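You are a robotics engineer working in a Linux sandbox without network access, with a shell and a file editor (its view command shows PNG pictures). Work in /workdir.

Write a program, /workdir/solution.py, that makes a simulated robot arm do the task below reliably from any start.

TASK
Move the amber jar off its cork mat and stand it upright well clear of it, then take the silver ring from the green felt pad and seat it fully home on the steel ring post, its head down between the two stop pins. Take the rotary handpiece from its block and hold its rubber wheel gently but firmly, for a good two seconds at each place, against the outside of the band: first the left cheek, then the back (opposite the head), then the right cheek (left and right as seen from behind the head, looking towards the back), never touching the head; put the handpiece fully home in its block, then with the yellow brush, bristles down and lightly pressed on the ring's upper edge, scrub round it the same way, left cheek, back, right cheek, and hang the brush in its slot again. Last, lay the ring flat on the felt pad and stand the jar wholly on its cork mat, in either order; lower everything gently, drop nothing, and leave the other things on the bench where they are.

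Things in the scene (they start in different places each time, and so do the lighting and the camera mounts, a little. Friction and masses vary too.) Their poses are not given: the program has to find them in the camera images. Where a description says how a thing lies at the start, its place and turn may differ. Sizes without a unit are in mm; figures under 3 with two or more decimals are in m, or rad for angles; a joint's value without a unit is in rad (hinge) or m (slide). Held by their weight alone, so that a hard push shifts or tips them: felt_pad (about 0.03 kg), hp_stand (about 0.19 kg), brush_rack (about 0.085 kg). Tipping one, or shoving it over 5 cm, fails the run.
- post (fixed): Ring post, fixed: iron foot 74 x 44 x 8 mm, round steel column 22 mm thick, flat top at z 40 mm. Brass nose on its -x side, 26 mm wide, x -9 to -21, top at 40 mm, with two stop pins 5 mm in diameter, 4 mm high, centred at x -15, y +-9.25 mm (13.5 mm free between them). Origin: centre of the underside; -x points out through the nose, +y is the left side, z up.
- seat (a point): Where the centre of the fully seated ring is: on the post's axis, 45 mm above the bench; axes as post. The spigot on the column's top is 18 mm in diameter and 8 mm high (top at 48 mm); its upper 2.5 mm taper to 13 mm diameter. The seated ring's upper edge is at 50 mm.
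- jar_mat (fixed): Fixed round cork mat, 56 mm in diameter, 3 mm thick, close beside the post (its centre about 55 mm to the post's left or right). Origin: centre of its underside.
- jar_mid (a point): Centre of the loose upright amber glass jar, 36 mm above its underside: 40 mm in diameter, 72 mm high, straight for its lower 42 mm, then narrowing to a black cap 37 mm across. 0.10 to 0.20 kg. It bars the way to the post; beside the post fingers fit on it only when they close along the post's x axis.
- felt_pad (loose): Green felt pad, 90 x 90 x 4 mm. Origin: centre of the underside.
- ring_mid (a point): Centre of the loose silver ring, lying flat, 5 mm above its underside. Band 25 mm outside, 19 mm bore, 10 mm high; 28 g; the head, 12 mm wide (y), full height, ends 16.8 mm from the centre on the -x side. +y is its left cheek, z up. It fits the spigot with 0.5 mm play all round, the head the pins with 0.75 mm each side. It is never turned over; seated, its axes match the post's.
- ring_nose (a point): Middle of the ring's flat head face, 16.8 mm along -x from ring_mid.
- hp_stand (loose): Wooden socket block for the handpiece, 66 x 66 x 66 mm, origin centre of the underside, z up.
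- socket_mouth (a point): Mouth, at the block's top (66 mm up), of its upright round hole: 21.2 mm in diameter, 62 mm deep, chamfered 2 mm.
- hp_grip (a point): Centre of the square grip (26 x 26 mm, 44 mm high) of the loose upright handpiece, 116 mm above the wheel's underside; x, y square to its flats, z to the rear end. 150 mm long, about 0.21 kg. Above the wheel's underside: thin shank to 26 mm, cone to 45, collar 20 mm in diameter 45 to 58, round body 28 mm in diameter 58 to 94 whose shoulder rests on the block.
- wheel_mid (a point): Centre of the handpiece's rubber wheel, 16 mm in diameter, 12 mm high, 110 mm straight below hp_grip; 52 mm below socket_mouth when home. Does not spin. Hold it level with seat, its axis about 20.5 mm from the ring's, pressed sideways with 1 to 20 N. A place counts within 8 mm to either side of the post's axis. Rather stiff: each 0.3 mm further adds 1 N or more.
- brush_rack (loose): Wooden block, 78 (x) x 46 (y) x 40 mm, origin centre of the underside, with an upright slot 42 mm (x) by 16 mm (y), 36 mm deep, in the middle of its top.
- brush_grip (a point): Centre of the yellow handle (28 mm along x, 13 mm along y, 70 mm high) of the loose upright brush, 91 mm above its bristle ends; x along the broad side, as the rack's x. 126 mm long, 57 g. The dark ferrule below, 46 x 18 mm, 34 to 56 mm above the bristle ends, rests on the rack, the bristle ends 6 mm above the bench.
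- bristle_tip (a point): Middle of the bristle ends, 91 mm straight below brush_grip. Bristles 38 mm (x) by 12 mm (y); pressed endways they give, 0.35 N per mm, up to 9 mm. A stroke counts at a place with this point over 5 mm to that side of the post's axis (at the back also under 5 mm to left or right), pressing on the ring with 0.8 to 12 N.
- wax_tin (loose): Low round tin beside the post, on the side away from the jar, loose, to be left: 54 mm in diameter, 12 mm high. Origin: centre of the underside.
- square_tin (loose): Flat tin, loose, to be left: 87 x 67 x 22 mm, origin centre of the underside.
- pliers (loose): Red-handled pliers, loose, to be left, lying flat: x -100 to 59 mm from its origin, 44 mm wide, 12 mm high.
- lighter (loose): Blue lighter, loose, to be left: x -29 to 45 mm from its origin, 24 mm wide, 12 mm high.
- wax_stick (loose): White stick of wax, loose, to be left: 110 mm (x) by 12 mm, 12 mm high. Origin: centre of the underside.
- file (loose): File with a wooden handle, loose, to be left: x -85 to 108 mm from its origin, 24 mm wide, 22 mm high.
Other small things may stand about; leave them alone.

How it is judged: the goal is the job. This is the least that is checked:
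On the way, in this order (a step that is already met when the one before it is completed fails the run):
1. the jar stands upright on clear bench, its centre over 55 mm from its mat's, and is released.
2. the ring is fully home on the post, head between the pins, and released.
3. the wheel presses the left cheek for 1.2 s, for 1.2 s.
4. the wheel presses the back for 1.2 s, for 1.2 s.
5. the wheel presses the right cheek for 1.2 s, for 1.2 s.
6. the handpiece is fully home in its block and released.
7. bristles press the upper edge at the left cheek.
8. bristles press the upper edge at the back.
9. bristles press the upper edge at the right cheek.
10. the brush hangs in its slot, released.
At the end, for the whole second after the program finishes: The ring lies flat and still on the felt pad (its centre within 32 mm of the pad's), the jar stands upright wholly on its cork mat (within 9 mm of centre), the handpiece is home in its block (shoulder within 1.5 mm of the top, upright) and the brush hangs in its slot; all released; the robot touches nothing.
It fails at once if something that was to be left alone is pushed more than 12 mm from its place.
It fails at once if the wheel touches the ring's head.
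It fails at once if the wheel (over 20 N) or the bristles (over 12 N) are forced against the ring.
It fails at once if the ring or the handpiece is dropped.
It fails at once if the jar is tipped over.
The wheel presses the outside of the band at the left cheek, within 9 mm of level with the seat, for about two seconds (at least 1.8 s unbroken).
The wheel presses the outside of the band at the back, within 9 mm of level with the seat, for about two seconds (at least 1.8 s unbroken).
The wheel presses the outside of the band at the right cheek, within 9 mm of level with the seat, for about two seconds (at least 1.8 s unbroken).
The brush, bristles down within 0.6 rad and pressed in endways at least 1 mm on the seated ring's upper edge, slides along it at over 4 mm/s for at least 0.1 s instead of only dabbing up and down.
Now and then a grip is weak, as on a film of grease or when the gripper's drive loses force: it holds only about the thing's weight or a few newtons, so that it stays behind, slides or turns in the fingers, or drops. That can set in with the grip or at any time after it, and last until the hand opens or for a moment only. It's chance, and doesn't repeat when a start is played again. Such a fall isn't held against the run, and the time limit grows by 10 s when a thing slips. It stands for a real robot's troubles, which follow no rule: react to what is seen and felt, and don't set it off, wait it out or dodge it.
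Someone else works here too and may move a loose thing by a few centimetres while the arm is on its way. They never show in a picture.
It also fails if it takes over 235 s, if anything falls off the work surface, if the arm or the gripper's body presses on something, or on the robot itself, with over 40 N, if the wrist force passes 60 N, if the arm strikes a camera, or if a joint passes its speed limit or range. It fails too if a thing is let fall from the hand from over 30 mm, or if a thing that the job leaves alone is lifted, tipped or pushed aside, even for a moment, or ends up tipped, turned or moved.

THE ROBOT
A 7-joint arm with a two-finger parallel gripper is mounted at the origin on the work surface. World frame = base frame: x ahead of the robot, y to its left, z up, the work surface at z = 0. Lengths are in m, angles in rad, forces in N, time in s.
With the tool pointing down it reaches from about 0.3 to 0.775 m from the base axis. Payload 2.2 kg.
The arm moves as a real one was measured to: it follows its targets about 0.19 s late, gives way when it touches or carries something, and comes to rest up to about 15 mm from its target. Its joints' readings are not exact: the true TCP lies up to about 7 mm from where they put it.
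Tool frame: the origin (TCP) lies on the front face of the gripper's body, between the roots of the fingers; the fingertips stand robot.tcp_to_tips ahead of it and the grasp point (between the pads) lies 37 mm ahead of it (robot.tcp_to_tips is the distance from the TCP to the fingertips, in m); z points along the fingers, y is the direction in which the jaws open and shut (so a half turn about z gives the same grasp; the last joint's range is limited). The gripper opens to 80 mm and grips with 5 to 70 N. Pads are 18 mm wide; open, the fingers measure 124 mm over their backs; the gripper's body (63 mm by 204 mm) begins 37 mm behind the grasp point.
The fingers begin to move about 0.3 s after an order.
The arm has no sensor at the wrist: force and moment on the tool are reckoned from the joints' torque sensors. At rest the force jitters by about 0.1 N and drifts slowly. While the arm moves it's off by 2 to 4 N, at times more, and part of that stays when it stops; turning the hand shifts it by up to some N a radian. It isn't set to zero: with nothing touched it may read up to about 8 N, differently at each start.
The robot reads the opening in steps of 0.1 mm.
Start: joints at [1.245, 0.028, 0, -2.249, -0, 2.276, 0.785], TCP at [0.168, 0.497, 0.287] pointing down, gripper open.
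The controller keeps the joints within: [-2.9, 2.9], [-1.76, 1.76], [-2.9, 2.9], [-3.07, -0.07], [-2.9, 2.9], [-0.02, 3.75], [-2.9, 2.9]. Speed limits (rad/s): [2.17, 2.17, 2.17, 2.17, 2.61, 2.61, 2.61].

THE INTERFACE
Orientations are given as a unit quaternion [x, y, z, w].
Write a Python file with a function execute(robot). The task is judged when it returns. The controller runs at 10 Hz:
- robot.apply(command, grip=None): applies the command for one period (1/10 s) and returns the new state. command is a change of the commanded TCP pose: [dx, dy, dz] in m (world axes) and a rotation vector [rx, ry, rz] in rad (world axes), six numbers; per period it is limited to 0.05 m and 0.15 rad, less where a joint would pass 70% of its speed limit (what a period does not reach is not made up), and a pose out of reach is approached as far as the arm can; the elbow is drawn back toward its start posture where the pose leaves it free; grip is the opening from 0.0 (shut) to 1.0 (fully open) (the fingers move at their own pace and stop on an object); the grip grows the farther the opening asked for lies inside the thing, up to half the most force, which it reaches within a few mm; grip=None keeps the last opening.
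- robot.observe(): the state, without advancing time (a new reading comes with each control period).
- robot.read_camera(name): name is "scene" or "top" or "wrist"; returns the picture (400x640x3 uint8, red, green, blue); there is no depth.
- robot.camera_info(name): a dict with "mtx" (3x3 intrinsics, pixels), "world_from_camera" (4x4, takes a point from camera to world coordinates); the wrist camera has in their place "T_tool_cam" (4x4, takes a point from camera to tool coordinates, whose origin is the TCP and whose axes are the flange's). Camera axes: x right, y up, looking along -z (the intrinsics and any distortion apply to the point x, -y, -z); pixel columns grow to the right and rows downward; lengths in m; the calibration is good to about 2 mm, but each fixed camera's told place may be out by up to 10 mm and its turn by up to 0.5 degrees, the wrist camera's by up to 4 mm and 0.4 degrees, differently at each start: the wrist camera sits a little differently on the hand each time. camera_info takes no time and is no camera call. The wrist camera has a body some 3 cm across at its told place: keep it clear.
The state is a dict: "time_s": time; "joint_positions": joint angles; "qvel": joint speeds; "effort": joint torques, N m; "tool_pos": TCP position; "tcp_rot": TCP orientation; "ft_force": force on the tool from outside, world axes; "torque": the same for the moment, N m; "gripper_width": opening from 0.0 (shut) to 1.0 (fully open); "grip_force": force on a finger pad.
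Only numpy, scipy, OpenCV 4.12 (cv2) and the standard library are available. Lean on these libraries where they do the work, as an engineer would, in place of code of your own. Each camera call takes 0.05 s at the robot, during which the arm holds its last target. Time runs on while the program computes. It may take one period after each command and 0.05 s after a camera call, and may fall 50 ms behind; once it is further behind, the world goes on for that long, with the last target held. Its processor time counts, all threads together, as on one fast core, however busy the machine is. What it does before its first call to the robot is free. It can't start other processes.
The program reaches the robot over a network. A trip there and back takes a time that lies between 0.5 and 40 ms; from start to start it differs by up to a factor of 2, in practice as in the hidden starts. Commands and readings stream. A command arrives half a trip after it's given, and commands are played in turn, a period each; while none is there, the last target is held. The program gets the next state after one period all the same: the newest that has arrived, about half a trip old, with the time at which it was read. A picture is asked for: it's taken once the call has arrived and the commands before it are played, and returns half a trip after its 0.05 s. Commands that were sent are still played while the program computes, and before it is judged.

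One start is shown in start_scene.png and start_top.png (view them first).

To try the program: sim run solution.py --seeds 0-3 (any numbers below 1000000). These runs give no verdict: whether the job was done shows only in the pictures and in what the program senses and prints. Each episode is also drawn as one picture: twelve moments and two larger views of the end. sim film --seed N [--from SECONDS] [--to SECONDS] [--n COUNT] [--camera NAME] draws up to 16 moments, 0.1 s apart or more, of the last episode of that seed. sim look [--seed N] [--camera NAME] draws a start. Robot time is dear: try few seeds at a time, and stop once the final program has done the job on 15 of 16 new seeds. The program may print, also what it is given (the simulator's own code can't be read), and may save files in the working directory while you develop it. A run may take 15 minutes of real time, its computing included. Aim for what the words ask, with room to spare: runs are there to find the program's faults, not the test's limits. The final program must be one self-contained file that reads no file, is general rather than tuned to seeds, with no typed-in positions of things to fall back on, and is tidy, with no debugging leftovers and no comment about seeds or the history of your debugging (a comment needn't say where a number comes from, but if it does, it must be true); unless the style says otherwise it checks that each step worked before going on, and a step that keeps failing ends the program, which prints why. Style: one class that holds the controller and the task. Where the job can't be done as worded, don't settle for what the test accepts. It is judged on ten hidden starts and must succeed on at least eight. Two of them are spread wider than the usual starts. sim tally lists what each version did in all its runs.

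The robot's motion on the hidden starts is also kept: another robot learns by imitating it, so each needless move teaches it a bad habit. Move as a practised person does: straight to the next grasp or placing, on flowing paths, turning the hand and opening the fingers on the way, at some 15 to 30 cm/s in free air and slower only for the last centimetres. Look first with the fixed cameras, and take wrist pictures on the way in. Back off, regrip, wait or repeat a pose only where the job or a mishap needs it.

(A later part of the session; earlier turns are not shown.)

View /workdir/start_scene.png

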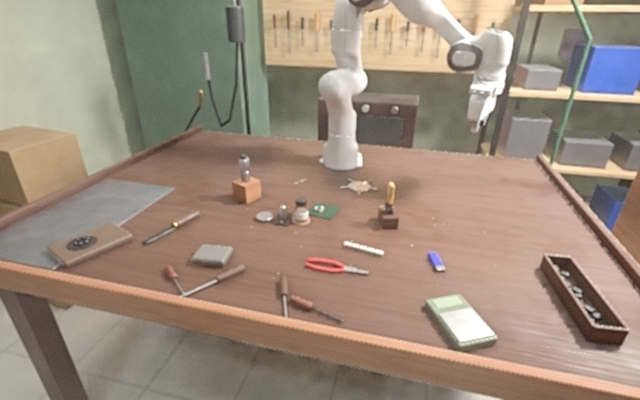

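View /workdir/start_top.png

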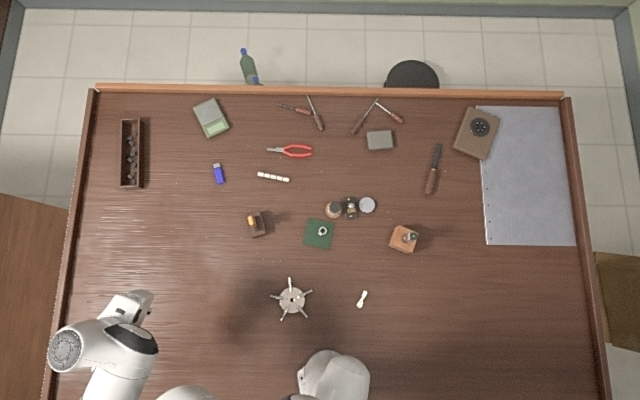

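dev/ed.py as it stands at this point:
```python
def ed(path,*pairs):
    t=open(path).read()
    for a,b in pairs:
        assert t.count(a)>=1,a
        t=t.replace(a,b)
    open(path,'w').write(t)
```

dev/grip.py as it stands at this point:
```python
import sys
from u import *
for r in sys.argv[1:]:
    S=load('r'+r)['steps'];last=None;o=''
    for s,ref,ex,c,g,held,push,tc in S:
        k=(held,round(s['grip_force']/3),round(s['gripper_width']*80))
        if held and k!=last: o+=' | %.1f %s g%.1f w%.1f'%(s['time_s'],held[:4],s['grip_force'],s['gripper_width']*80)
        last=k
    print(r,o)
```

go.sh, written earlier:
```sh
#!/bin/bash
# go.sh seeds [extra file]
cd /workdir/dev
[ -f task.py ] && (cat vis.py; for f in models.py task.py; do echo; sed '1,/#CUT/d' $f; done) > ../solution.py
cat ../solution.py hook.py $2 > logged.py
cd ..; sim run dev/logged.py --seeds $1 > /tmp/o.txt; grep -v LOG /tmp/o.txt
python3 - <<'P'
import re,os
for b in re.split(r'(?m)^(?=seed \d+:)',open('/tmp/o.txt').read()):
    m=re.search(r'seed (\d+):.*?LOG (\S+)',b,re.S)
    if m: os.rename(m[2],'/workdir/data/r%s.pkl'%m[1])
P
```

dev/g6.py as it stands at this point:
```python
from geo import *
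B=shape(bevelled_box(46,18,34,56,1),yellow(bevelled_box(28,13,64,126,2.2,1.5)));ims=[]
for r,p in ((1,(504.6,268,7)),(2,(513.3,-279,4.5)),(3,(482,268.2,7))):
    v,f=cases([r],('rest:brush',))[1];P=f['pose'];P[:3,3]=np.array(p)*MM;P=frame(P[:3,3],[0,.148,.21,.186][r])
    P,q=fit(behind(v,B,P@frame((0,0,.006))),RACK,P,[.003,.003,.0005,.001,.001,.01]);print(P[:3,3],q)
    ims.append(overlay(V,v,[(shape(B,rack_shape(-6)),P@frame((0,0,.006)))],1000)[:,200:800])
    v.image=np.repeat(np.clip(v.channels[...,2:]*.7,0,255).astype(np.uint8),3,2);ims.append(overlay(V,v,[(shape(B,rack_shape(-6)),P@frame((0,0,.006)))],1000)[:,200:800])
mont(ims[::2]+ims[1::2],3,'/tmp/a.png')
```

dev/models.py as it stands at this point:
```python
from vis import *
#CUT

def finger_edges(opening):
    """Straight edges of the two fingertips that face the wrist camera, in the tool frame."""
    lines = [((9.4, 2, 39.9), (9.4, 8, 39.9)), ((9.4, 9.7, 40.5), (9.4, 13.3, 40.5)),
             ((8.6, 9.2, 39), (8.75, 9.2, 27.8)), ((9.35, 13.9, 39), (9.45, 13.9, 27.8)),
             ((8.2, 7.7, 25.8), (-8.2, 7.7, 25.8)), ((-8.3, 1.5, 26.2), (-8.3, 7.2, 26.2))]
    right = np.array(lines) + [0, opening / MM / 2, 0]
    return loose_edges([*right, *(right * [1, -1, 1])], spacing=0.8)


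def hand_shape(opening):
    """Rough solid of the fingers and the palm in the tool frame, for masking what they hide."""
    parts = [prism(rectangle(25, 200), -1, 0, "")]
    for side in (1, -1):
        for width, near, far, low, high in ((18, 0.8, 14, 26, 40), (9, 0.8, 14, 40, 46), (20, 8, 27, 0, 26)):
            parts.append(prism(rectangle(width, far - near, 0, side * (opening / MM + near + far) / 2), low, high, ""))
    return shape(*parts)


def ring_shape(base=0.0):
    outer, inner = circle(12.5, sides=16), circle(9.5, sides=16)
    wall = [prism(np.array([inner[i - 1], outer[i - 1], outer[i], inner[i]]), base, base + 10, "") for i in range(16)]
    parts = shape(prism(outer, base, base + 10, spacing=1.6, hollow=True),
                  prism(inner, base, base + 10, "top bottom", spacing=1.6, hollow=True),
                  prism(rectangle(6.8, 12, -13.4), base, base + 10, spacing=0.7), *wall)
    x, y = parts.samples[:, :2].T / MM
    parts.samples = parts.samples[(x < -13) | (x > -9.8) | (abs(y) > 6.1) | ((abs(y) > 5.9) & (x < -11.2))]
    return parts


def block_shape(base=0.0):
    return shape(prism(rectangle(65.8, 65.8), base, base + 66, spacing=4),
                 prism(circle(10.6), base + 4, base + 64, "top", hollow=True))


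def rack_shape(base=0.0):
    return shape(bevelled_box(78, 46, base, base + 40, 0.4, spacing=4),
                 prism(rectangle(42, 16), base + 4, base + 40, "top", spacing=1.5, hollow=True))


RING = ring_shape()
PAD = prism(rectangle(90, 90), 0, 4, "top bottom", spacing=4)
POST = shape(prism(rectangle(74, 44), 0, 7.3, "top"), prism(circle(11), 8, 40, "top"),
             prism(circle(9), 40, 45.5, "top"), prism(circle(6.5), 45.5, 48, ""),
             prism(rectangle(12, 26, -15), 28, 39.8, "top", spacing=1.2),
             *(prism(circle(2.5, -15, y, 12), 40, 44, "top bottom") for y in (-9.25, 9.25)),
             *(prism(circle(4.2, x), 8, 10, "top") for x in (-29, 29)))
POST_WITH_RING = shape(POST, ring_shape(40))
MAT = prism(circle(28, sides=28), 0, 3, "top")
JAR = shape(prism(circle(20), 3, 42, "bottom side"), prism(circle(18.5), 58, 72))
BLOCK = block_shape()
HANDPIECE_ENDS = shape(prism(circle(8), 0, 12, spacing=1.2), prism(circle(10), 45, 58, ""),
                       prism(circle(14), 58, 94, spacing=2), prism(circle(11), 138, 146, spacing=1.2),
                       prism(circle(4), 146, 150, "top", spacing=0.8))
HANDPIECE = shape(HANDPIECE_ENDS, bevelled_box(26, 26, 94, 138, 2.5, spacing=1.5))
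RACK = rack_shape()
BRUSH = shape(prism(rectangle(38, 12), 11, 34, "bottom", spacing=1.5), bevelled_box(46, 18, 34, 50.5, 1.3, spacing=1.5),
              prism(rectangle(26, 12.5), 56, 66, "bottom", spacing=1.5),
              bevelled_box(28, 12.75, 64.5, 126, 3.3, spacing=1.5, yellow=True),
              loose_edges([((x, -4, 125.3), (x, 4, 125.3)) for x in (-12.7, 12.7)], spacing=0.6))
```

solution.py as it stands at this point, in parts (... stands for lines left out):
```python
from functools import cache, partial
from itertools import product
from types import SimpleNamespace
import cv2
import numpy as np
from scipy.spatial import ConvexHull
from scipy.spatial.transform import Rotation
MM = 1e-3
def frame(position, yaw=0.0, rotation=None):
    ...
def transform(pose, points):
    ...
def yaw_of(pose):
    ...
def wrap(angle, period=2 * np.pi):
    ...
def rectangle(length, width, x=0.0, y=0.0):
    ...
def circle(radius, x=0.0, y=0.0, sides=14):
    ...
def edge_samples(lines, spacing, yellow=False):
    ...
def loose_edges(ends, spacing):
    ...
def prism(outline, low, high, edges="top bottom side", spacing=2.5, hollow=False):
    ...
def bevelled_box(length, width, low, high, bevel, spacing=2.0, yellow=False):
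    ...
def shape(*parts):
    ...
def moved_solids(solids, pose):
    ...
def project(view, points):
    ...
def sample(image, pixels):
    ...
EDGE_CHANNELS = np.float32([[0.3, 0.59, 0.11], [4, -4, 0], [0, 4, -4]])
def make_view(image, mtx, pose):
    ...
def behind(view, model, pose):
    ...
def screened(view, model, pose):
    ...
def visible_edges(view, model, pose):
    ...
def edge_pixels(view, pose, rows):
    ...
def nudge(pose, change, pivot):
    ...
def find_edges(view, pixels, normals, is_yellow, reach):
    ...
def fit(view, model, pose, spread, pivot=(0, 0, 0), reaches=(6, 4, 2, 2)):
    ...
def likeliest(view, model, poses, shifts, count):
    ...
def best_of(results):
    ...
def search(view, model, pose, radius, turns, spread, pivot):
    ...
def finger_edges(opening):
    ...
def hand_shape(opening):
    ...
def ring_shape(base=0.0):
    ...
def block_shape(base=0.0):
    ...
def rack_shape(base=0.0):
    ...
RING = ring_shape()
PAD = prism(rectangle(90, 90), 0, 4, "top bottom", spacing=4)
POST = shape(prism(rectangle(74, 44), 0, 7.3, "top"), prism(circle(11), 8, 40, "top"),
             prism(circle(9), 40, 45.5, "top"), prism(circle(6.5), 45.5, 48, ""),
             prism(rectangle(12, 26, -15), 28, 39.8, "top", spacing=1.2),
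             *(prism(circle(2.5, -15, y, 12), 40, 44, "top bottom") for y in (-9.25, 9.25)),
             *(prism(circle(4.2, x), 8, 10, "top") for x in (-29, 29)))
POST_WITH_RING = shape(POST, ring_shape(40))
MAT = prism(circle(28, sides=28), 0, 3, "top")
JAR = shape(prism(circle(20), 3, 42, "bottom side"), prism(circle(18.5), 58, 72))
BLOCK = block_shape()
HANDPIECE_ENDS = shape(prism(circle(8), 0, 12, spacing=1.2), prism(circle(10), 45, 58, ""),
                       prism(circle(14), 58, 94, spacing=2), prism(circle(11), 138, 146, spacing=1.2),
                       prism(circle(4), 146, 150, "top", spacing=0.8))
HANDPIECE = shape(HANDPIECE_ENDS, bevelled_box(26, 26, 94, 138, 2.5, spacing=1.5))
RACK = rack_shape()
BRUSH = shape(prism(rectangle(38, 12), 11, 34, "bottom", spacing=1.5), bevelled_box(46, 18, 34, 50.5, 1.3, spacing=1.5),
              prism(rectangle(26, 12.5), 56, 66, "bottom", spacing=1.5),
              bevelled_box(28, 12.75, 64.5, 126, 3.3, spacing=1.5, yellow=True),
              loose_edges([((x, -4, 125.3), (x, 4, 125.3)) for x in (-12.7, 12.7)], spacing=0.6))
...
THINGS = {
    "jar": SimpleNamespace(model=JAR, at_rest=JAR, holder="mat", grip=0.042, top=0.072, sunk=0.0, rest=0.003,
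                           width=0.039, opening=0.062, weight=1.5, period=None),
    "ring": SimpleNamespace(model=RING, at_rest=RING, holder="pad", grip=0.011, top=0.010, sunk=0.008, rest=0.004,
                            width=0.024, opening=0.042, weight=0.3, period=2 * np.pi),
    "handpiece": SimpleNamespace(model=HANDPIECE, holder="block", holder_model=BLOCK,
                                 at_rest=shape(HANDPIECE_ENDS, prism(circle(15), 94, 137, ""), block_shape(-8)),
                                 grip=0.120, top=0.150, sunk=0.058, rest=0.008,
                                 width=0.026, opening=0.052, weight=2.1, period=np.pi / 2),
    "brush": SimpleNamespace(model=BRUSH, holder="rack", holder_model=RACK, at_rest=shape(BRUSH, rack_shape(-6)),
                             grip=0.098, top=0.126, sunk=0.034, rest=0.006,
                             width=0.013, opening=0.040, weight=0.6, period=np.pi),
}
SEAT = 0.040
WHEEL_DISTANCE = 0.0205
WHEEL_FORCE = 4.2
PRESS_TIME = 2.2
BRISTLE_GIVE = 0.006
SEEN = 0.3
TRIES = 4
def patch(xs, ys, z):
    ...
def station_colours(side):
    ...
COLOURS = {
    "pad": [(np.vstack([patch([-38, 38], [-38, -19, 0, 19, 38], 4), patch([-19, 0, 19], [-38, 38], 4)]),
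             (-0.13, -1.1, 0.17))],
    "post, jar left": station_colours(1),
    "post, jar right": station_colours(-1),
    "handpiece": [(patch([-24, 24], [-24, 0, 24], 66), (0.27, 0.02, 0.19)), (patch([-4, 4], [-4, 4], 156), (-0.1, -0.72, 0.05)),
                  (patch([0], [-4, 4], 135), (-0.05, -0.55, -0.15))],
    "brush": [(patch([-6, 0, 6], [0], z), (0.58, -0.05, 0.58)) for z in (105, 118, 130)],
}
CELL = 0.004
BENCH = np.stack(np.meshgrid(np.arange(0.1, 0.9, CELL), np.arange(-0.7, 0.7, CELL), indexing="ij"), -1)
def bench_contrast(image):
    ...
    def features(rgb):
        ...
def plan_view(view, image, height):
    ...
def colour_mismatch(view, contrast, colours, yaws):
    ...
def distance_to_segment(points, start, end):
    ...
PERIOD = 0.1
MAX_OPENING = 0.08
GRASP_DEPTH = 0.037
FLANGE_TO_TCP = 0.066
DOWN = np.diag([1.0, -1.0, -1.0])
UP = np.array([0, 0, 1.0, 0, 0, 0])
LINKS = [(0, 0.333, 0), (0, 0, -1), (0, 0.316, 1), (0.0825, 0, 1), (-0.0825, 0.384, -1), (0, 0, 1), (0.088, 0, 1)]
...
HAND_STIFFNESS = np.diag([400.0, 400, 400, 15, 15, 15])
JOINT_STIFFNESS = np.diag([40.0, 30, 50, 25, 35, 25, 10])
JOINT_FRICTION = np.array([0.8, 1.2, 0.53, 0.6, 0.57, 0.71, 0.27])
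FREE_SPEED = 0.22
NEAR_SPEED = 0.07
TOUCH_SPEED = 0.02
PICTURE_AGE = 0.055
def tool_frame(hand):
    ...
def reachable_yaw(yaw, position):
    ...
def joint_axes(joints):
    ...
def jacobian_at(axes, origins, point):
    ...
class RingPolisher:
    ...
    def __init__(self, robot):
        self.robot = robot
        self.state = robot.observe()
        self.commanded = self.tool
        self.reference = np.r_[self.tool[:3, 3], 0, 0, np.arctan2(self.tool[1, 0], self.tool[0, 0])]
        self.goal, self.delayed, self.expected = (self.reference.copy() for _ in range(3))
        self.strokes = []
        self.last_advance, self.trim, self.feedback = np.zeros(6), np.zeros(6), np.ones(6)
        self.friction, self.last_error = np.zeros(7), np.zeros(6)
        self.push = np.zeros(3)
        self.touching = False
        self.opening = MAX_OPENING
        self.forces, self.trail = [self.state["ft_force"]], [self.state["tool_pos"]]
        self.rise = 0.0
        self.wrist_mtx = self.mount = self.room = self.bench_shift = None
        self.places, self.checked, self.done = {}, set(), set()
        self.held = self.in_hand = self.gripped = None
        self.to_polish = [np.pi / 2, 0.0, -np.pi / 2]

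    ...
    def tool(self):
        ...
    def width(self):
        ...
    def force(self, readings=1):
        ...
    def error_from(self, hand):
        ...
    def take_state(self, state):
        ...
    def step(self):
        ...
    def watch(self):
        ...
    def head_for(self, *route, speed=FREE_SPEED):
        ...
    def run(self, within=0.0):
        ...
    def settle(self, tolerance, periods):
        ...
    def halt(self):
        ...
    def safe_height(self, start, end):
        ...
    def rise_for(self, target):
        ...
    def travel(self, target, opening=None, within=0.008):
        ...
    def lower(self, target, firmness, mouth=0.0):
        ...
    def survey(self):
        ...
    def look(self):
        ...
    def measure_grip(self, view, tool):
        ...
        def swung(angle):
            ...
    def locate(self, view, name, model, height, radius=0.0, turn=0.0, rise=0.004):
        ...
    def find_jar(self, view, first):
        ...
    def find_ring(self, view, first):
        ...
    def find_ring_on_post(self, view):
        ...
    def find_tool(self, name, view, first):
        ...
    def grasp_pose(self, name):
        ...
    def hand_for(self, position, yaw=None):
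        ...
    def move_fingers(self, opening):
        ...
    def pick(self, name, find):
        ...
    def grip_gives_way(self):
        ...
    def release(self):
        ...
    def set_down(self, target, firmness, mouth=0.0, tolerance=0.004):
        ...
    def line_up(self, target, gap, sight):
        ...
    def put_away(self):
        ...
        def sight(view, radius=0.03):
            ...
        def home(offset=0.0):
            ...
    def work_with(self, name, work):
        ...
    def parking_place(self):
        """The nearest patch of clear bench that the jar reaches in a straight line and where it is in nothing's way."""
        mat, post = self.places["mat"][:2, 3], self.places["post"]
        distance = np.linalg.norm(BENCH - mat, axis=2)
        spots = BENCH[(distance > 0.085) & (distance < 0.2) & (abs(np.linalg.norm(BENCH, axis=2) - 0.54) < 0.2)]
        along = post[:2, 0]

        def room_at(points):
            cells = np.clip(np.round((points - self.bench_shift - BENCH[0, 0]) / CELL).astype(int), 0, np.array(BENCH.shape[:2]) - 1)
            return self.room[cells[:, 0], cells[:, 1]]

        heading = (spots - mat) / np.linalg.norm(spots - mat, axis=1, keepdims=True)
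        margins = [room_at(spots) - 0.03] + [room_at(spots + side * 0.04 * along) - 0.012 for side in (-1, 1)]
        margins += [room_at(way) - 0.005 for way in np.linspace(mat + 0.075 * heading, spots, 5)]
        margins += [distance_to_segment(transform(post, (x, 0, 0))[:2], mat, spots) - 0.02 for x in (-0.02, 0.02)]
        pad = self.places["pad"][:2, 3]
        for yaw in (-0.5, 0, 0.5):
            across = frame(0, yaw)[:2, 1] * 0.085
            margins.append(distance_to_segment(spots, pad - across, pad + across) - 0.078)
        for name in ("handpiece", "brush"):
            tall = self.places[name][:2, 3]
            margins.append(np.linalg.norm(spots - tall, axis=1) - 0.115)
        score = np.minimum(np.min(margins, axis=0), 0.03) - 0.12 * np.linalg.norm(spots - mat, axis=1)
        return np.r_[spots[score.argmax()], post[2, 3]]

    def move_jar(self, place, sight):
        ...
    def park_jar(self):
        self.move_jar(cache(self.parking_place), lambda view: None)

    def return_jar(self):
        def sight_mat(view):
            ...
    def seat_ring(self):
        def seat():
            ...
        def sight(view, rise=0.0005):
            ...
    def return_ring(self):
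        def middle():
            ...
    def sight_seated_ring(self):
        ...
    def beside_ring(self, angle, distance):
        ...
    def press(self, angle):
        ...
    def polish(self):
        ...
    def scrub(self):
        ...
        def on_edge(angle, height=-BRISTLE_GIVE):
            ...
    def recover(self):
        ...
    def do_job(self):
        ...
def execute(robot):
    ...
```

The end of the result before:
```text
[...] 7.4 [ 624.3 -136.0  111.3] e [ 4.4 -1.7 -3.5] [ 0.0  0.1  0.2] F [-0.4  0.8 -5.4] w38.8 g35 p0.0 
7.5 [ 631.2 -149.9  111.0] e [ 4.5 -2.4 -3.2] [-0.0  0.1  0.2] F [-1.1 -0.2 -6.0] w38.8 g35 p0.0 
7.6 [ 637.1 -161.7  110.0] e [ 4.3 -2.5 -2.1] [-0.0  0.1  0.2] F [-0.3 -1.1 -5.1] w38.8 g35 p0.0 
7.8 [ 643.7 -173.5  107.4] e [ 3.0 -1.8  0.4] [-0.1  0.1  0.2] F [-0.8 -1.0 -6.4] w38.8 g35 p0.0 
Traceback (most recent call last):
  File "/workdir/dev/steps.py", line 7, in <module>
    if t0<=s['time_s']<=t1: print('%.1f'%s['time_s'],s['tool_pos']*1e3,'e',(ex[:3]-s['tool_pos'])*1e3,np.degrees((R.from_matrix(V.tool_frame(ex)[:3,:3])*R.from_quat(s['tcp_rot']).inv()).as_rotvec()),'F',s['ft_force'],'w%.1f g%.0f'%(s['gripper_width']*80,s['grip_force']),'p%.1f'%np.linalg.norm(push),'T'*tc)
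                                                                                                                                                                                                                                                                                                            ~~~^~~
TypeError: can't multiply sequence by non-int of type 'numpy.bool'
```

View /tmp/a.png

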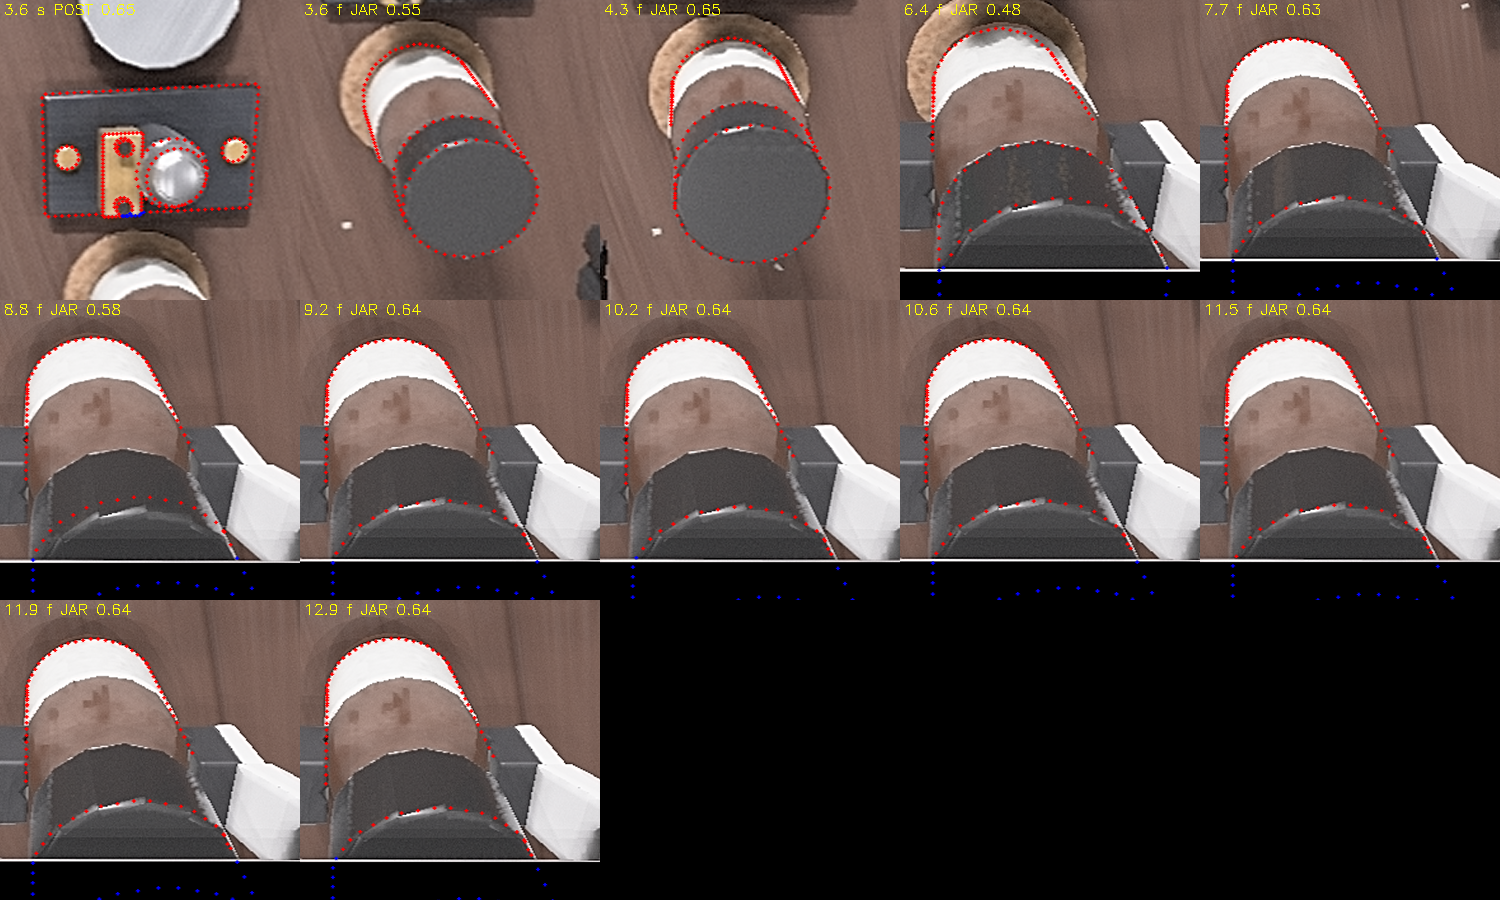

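```bash
cd /workdir/dev; sed -i "s/'T'\*tc/'T'*int(tc)/" steps.py; cat dbg.py u.py; cat > j.py <<'E'
import sys; sys.path.insert(0,'/workdir')
from dbg import *; import solution as V
ims=[]
M=eval(sys.argv[1],vars(V))
for r in '01234':
    L=load('r'+r);seen=set();P=None
    for f in L['fits']:
        if f['name']!='JAR' : continue
        if not f['held'] and f['q']>.5: P=f['pose']
        if f['held'] and f['pic'] not in seen and P is not None:
            seen.add(f['pic']);im=L['pics'][f['pic']][1];v=V.make_view(im,f['mtx'],f['cam'])
            Q=V.frame(f['start'][:3,3],V.yaw_of(P))
            Q2,q=V.fit(v,M,Q,[.003,.001,.003,.003,.01,.003],(0,0,.042)); print(r,q,(Q2-Q)[:3,3]*1e3)
            ims.append(overlay(V,v,[(M,Q2 if len(sys.argv)>2 else Q)],500,30));P=None
mont(ims[:8],4,'/tmp/a.png')
E
python3 j.py "shape(prism(circle(20), 0, 42, 'bottom side'),prism(circle(20), 12, 30, 'top bottom'), prism(circle(18.5), 58, 72))"
```

View /tmp/a.png

```text
from u import *
def overlay(V,view,items,size=640,pad=25):
    px=[V.edge_pixels(view,p,V.visible_edges(view,m,p))[0] for m,p in items];a=np.clip(np.vstack(px),0,[640,400])
    c=(a.min(0)+a.max(0))/2;w=(a.max(0)-a.min(0)).max()+pad;s=size/w
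    M=np.array([[s,0,size/2-s*c[0]],[0,s,size/2-s*c[1]]]);im=cv2.warpAffine(view.image,M,(size,size),flags=cv2.INTER_CUBIC)
    for p in np.vstack(px):
        h=V.sample(view.hidden,p[None,None])[0,0]
        cv2.circle(im,tuple(int(x) for x in (M@np.r_[p,1]*16)),20,(0,0,255) if h else (255,0,0),-1,cv2.LINE_AA,4)
    return im
def back(view,uv,z,ax=2):
    d=view.pose[:3,:3]@[(uv[0]-view.mtx[0,2])/view.mtx[0,0],-(uv[1]-view.mtx[1,2])/view.mtx[0,0],-1];o=view.pose[:3,3]
    return o+d*(z-o[ax])/d[ax]
import pickle,cv2,numpy as np
np.set_printoptions(precision=4,suppress=True,linewidth=160)
def load(n): return pickle.load(open('/workdir/data/%s.pkl'%n,'rb'))
def proj(K,T,P):
    c=(P-T[:3,3])@T[:3,:3]
    return np.stack([K[0,2]+K[0,0]*c[...,0]/-c[...,2],K[1,2]+K[1,1]*c[...,1]/c[...,2]],-1)
def rect(d,cam,z,res=0.001,x=(0.2,0.85),y=(-0.5,0.5)):
    X,Y=np.meshgrid(np.arange(x[1],x[0],-res),np.arange(y[1],y[0],-res),indexing='ij')
    uv=proj(d[cam+'_info']['mtx'],d[cam+'_info']['world_from_camera'],np.stack([X,Y,0*X+z],-1)).astype(np.float32)
    return cv2.remap(d[cam],uv[...,0],uv[...,1],cv2.INTER_CUBIC)
def mont(ims,cols,path):
    ims=list(ims)
    while len(ims)%cols: ims.append(0*ims[0])
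    cv2.imwrite(path,np.vstack([np.hstack(ims[i:i+cols]) for i in range(0,len(ims),cols)])[:,:,::-1])
0 0.31853025449837363 [ 0.9018  0.5063 -0.1791]
1 0.3662903796616751 [-0.7255  1.6331 -0.1018]
1 0.3953871862109313 [-0.5423  1.5432  0.3174]
2 0.36120597323518727 [ 0.4151  0.1528 -1.3096]
```

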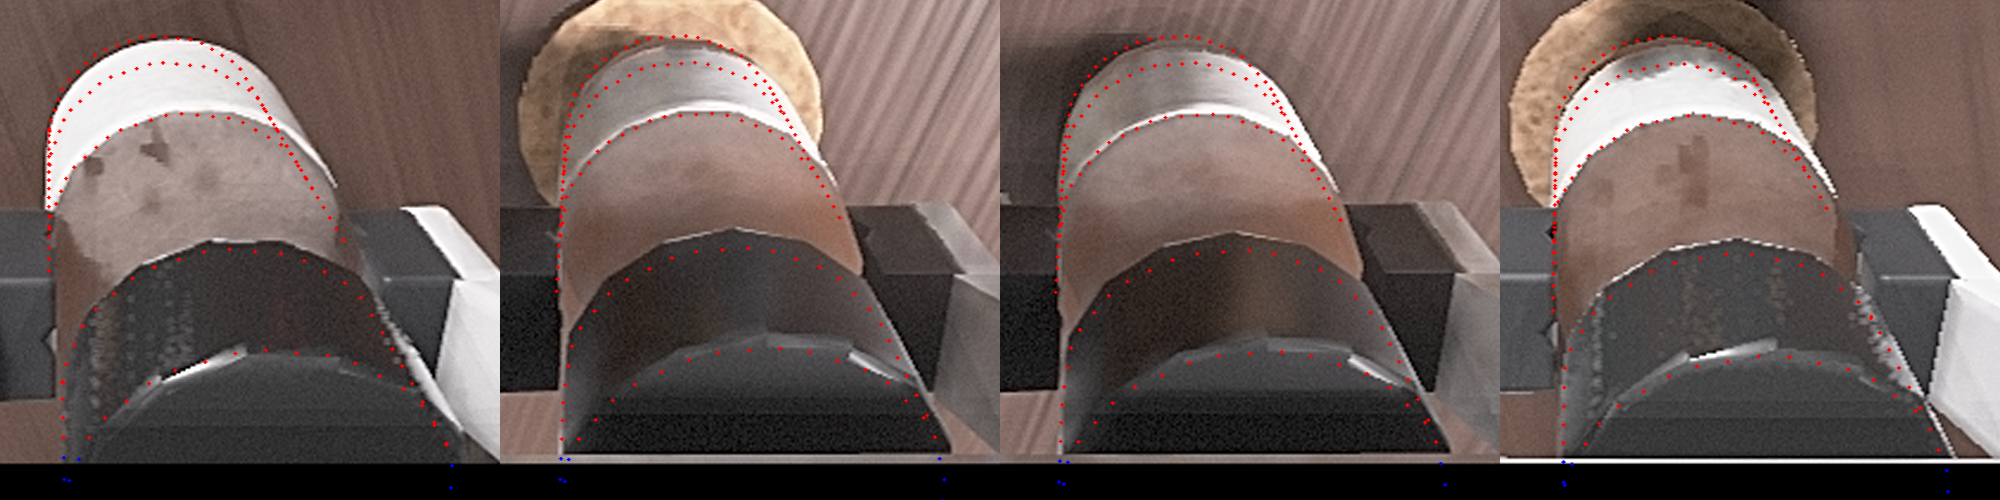

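```bash
cd /workdir/dev; cat > j2.py <<'E'
import sys; sys.path.insert(0,'/workdir')
from dbg import *; import solution as V
ims=[]
for r in '012':
    L=load('r'+r);f=[f for f in L['fits'] if f['name']=='JAR' and f['q']>.5][0]
    n,im,s,info=L['pics'][1];v=V.make_view(im,np.array(info['mtx']),np.array(info['world_from_camera']))
    ims.append(overlay(V,v,[(V.prism(V.circle(1),0,72),f['pose'])],400,30))
    f=[f for f in L['fits'] if f['name']=='JAR' and f['q']>.5 and not f['held']]
    for g in (f[0],f[3]):
      v=V.make_view(L['pics'][g['pic']][1],g['mtx'],g['cam']);ims.append(overlay(V,v,[(V.prism(V.circle(20,sides=4),0,72,'top bottom',30),g['pose'])],400,30))
mont(ims,3,'/tmp/a.png')
E
python3 j2.py
```

View /tmp/a.png

```text
Traceback (most recent call last):
  File "/workdir/dev/j2.py", line 9, in <module>
    for g in (f[0],f[3]):
                   ~^^^
IndexError: list index out of range
```

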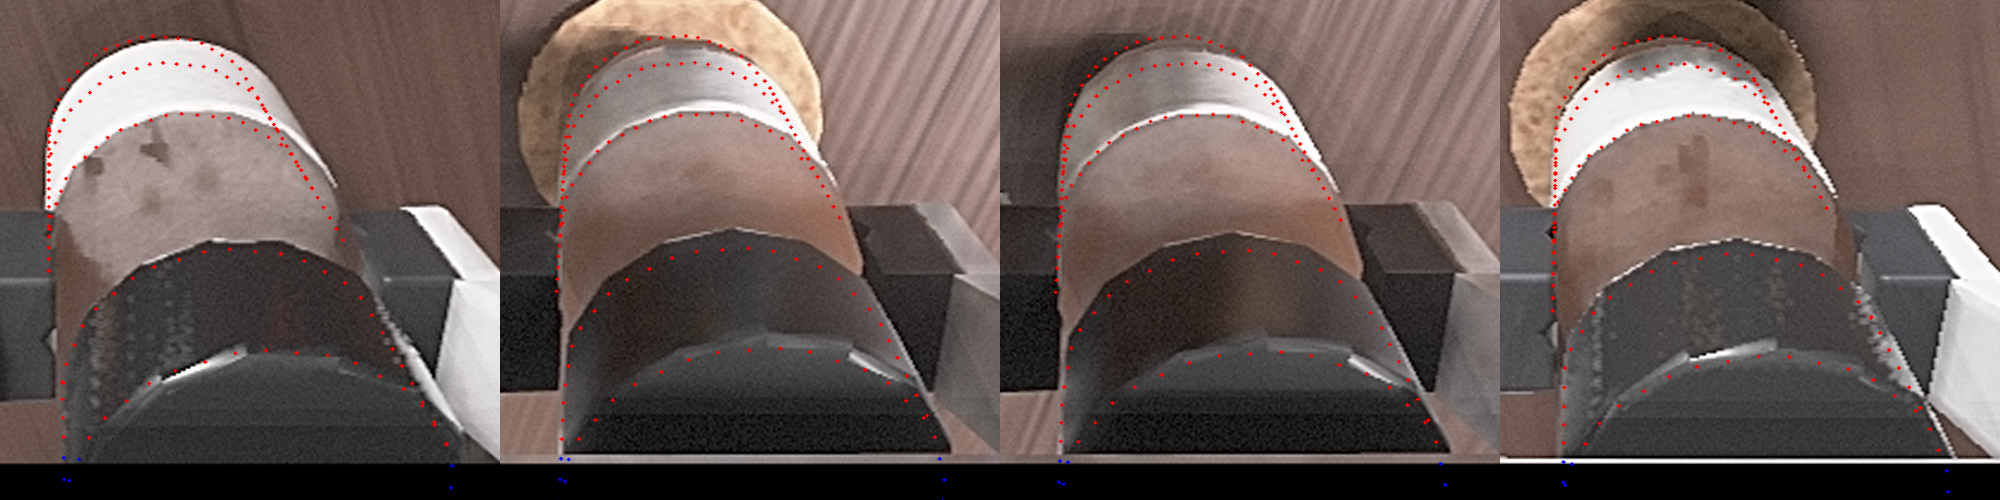

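```bash
cd /workdir/dev; sed -i 's/f\[3\])/f[-1])/' j2.py; python3 j2.py
```

View /tmp/a.png

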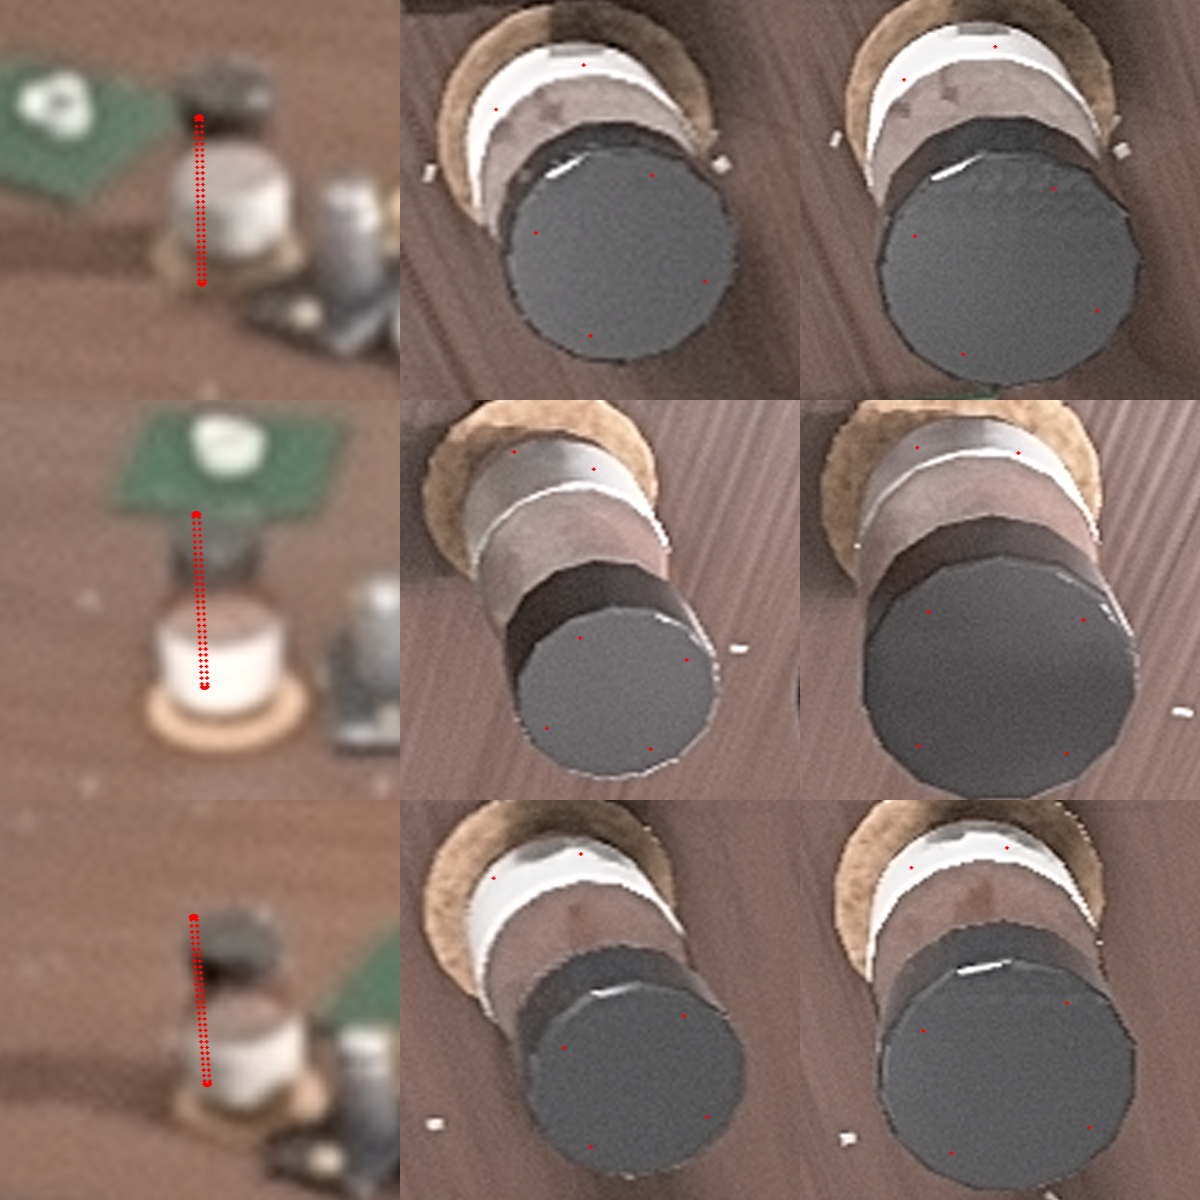

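```bash
cd /workdir/dev; cat > j3.py <<'E'
import sys; sys.path.insert(0,'/workdir')
from dbg import *; import solution as V
C=[]
for r in '012':
    L=load('r'+r);seen=set();P=None
    zp=max([f for f in L['fits'] if f['name']=='POST'][:2],key=lambda f:f['q'])['pose'][2,3]
    for f in L['fits']:
        if f['name']!='JAR' or f['pic'] in seen or f['q']<.4 or L['pics'][f['pic']][2]['time_s']>7.4: continue
        if f['held'] and r=='0': continue
        seen.add(f['pic']);v=V.make_view(L['pics'][f['pic']][1],f['mtx'],f['cam']);v.hidden=f['hidden']
        p=V.transform(f['pose'],(0,0,.05));C.append((v,V.frame((p[0],p[1],zp+.003))))
def M(p): return V.shape(V.prism(V.circle(p[0],sides=20),p[1],p[2]),V.prism(V.circle(p[3],sides=20),p[4],p[5]))
def F(p): return [V.fit(v,M(p),P,[.004,.004,.0004,.005,.005,.003],(0,0,.042),(8,6,4,2,2)) for v,P in C]
S=lambda p:np.mean([q for _,q in F(p)])
p=np.array([20.5,10,30,18.5,58,71.]);b=S(p)
for st in (2,1,1,.5,.5,.25):
  for i in range(6):
    for d in (-1,1):
      while 1:
        t=p.copy();t[i]+=d*st*(.3 if i in(0,3) else 1);s=S(t)
        if s<=b: break
        p,b=t,s
  print(p,b)
mont([overlay(V,v,[(M(p),r[0])],400,30) for (v,P),r in zip(C,F(p))],4,'/tmp/a.png');print([round(r[1],2) for r in F(p)])
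E
python3 j3.py
```

View /tmp/a.png

```text
[20.5 10.  34.  18.5 58.  71. ] 0.6129567583626492
[20.5 10.  34.  18.5 57.  71. ] 0.6139108857163975
[20.8 10.  34.  18.5 57.  71. ] 0.6274904247607198
[20.8  9.5 34.  18.5 57.  71. ] 0.6281133434098036
[20.8  9.5 34.  18.5 57.  71. ] 0.6281133434098036
[20.8   9.75 34.   18.5  57.   71.  ] 0.628593607326462
[0.44, 0.71, 0.68, 0.71, 0.56, 0.69, 0.67, 0.57]
```

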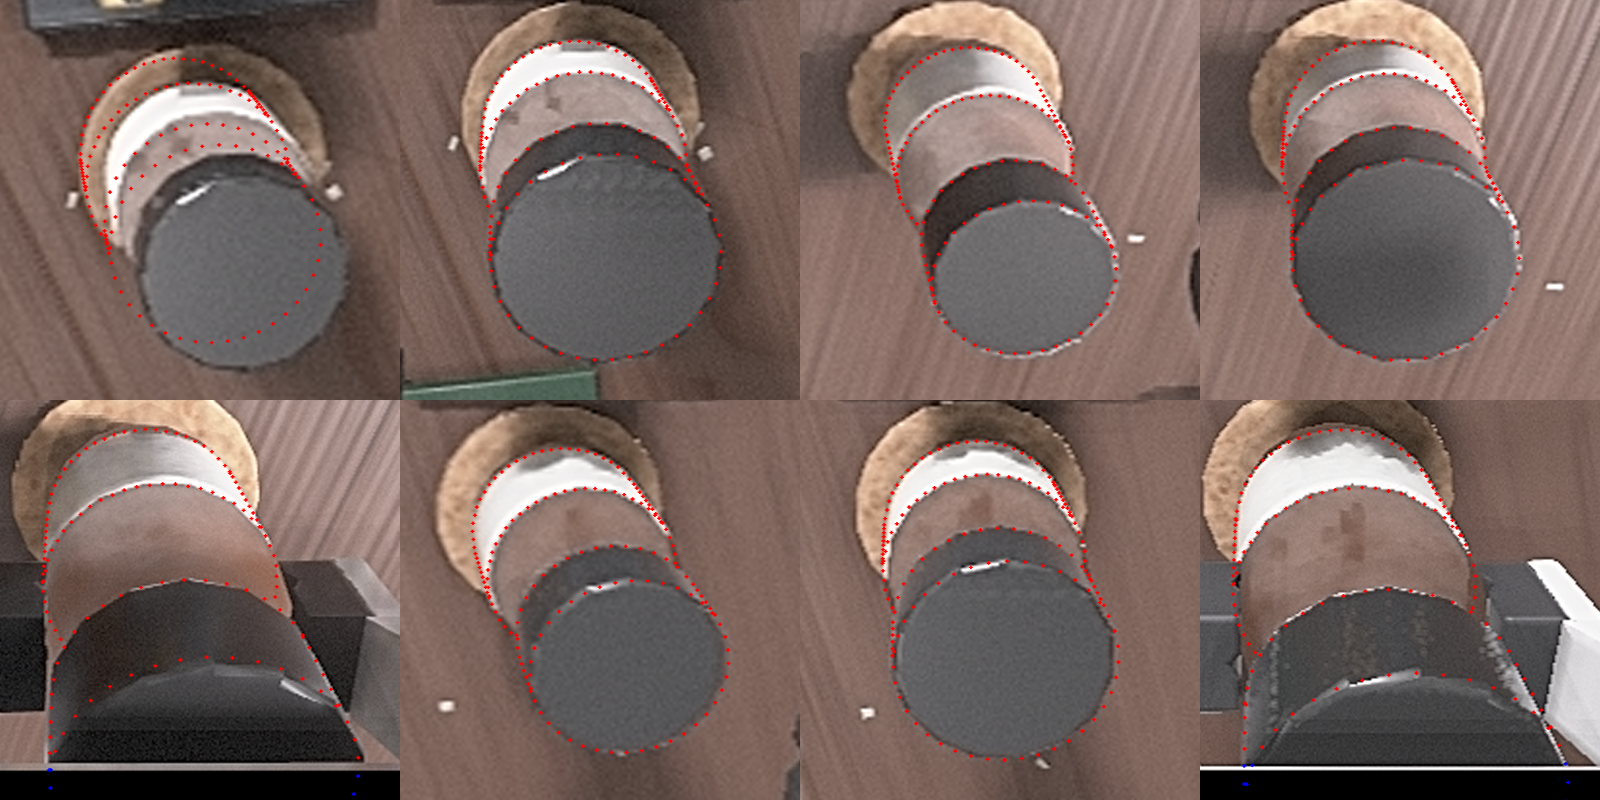

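```bash
cd /workdir/dev; python3 - <<'E'
from ed import ed
ed('models.py',('''JAR = shape(prism(circle(20), 3, 42, "bottom side"), prism(circle(18.5), 58, 72))''','''JAR = shape(prism(circle(20), 0, 42, ""), prism(circle(20.8, sides=20), 10, 34), prism(circle(18.3, sides=20), 57, 71.5))'''))
ed('task.py',('''        self.move_jar(cache(self.parking_place), lambda view: None)''','''        self.move_jar(cache(self.parking_place), lambda view: None)'''),
('''        return np.r_[spots[score.argmax()], post[2, 3]]''','''        for tried in self.parking_tried:
            score -= 0.03 * (np.linalg.norm(spots - tried, axis=1) < 0.04)
        self.parking_tried.append(spots[score.argmax()])
        return np.r_[self.parking_tried[-1], post[2, 3]]'''),
('''        self.to_polish = [''','''        self.parking_tried = []
        self.to_polish = ['''))
E
./go.sh 2,5,6,7; python3 grip.py 2 5 6 7
```

```text
undefined set() unused {'total'}
seed 2: ran (83.17 s, 1.52 s of it while the program computed)
  peaks (forces smoothed over 0.04 s; joint_speed as a share of its limit): {'wrist_N': 7.2, 'joint_speed': 0.53}
  printed:
    [81.8] The job is done.
    jar@9 +0.4 | ring@18 -0.4 | hand@47 -0.4 | brus@65 -0.2 | ring@72 -1.0 | jar@80 +0.6
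seed 5: ran (83.82 s, 1.46 s of it while the program computed)
  peaks (forces smoothed over 0.04 s; joint_speed as a share of its limit): {'wrist_N': 11.12, 'joint_speed': 0.51}
  printed:
    [82.4] The job is done.
    jar@9 +1.6 | ring@17 -4.7 | hand@45 +0.7 | brus@63 +24.3 | brus@66 -0.3 | ring@73 -1.0 | jar@81 +1.2
seed 6: ran (81.51 s, 1.56 s of it while the program computed)
  peaks (forces smoothed over 0.04 s; joint_speed as a share of its limit): {'wrist_N': 8.39, 'joint_speed': 0.51}
  printed:
    [80.1] The job is done.
    jar@9 +0.0 | ring@17 +1.3 | hand@46 -1.2 | brus@64 +0.5 | ring@71 +0.9 | jar@79 +1.1
seed 7: ran (82.77 s, 1.52 s of it while the program computed)
  peaks (forces smoothed over 0.04 s; joint_speed as a share of its limit): {'wrist_N': 8.38, 'joint_speed': 0.48}
  printed:
    [81.4] The job is done.
    jar@9 +0.0 | ring@18 +0.3 | hand@45 -0.1 | brus@64 +0.8 | ring@72 -2.3 | jar@80 -0.1
seed 2 drawn, picture: /workdir/pics/film_34_2.png
seed 5 drawn, picture: /workdir/pics/film_34_5.png
seed 6 drawn, picture: /workdir/pics/film_34_6.png
seed 7 drawn, picture: /workdir/pics/film_34_7.png
4 run
2  | 6.6 jar g35.0 w38.7 | 14.1 ring g35.0 w23.3 | 14.9 ring g6.2 w23.7 | 15.0 ring g35.0 w23.1 | 23.5 hand g34.9 w25.6 | 53.5 brus g35.0 w12.7 | 69.7 ring g35.0 w23.3 | 77.9 jar g35.0 w38.7
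5  | 5.9 jar g35.0 w38.8 | 13.5 ring g8.7 w23.7 | 17.3 ring g35.0 w23.4 | 22.9 hand g35.0 w25.6 | 51.9 brus g34.6 w12.8 | 70.1 ring g35.0 w23.1 | 78.5 jar g35.0 w38.7
6  | 6.1 jar g35.0 w38.8 | 13.5 ring g35.0 w23.1 | 23.1 hand g34.9 w25.6 | 52.4 brus g35.0 w12.7 | 68.3 ring g35.0 w23.3 | 76.4 jar g35.0 w38.7
7  | 6.0 jar g35.0 w38.7 | 14.1 ring g35.0 w23.3 | 23.3 hand g34.9 w25.6 | 51.5 brus g35.0 w12.7 | 69.1 ring g35.0 w23.3 | 77.4 jar g35.0 w38.7 | 78.6 jar g31.0 w38.7
```

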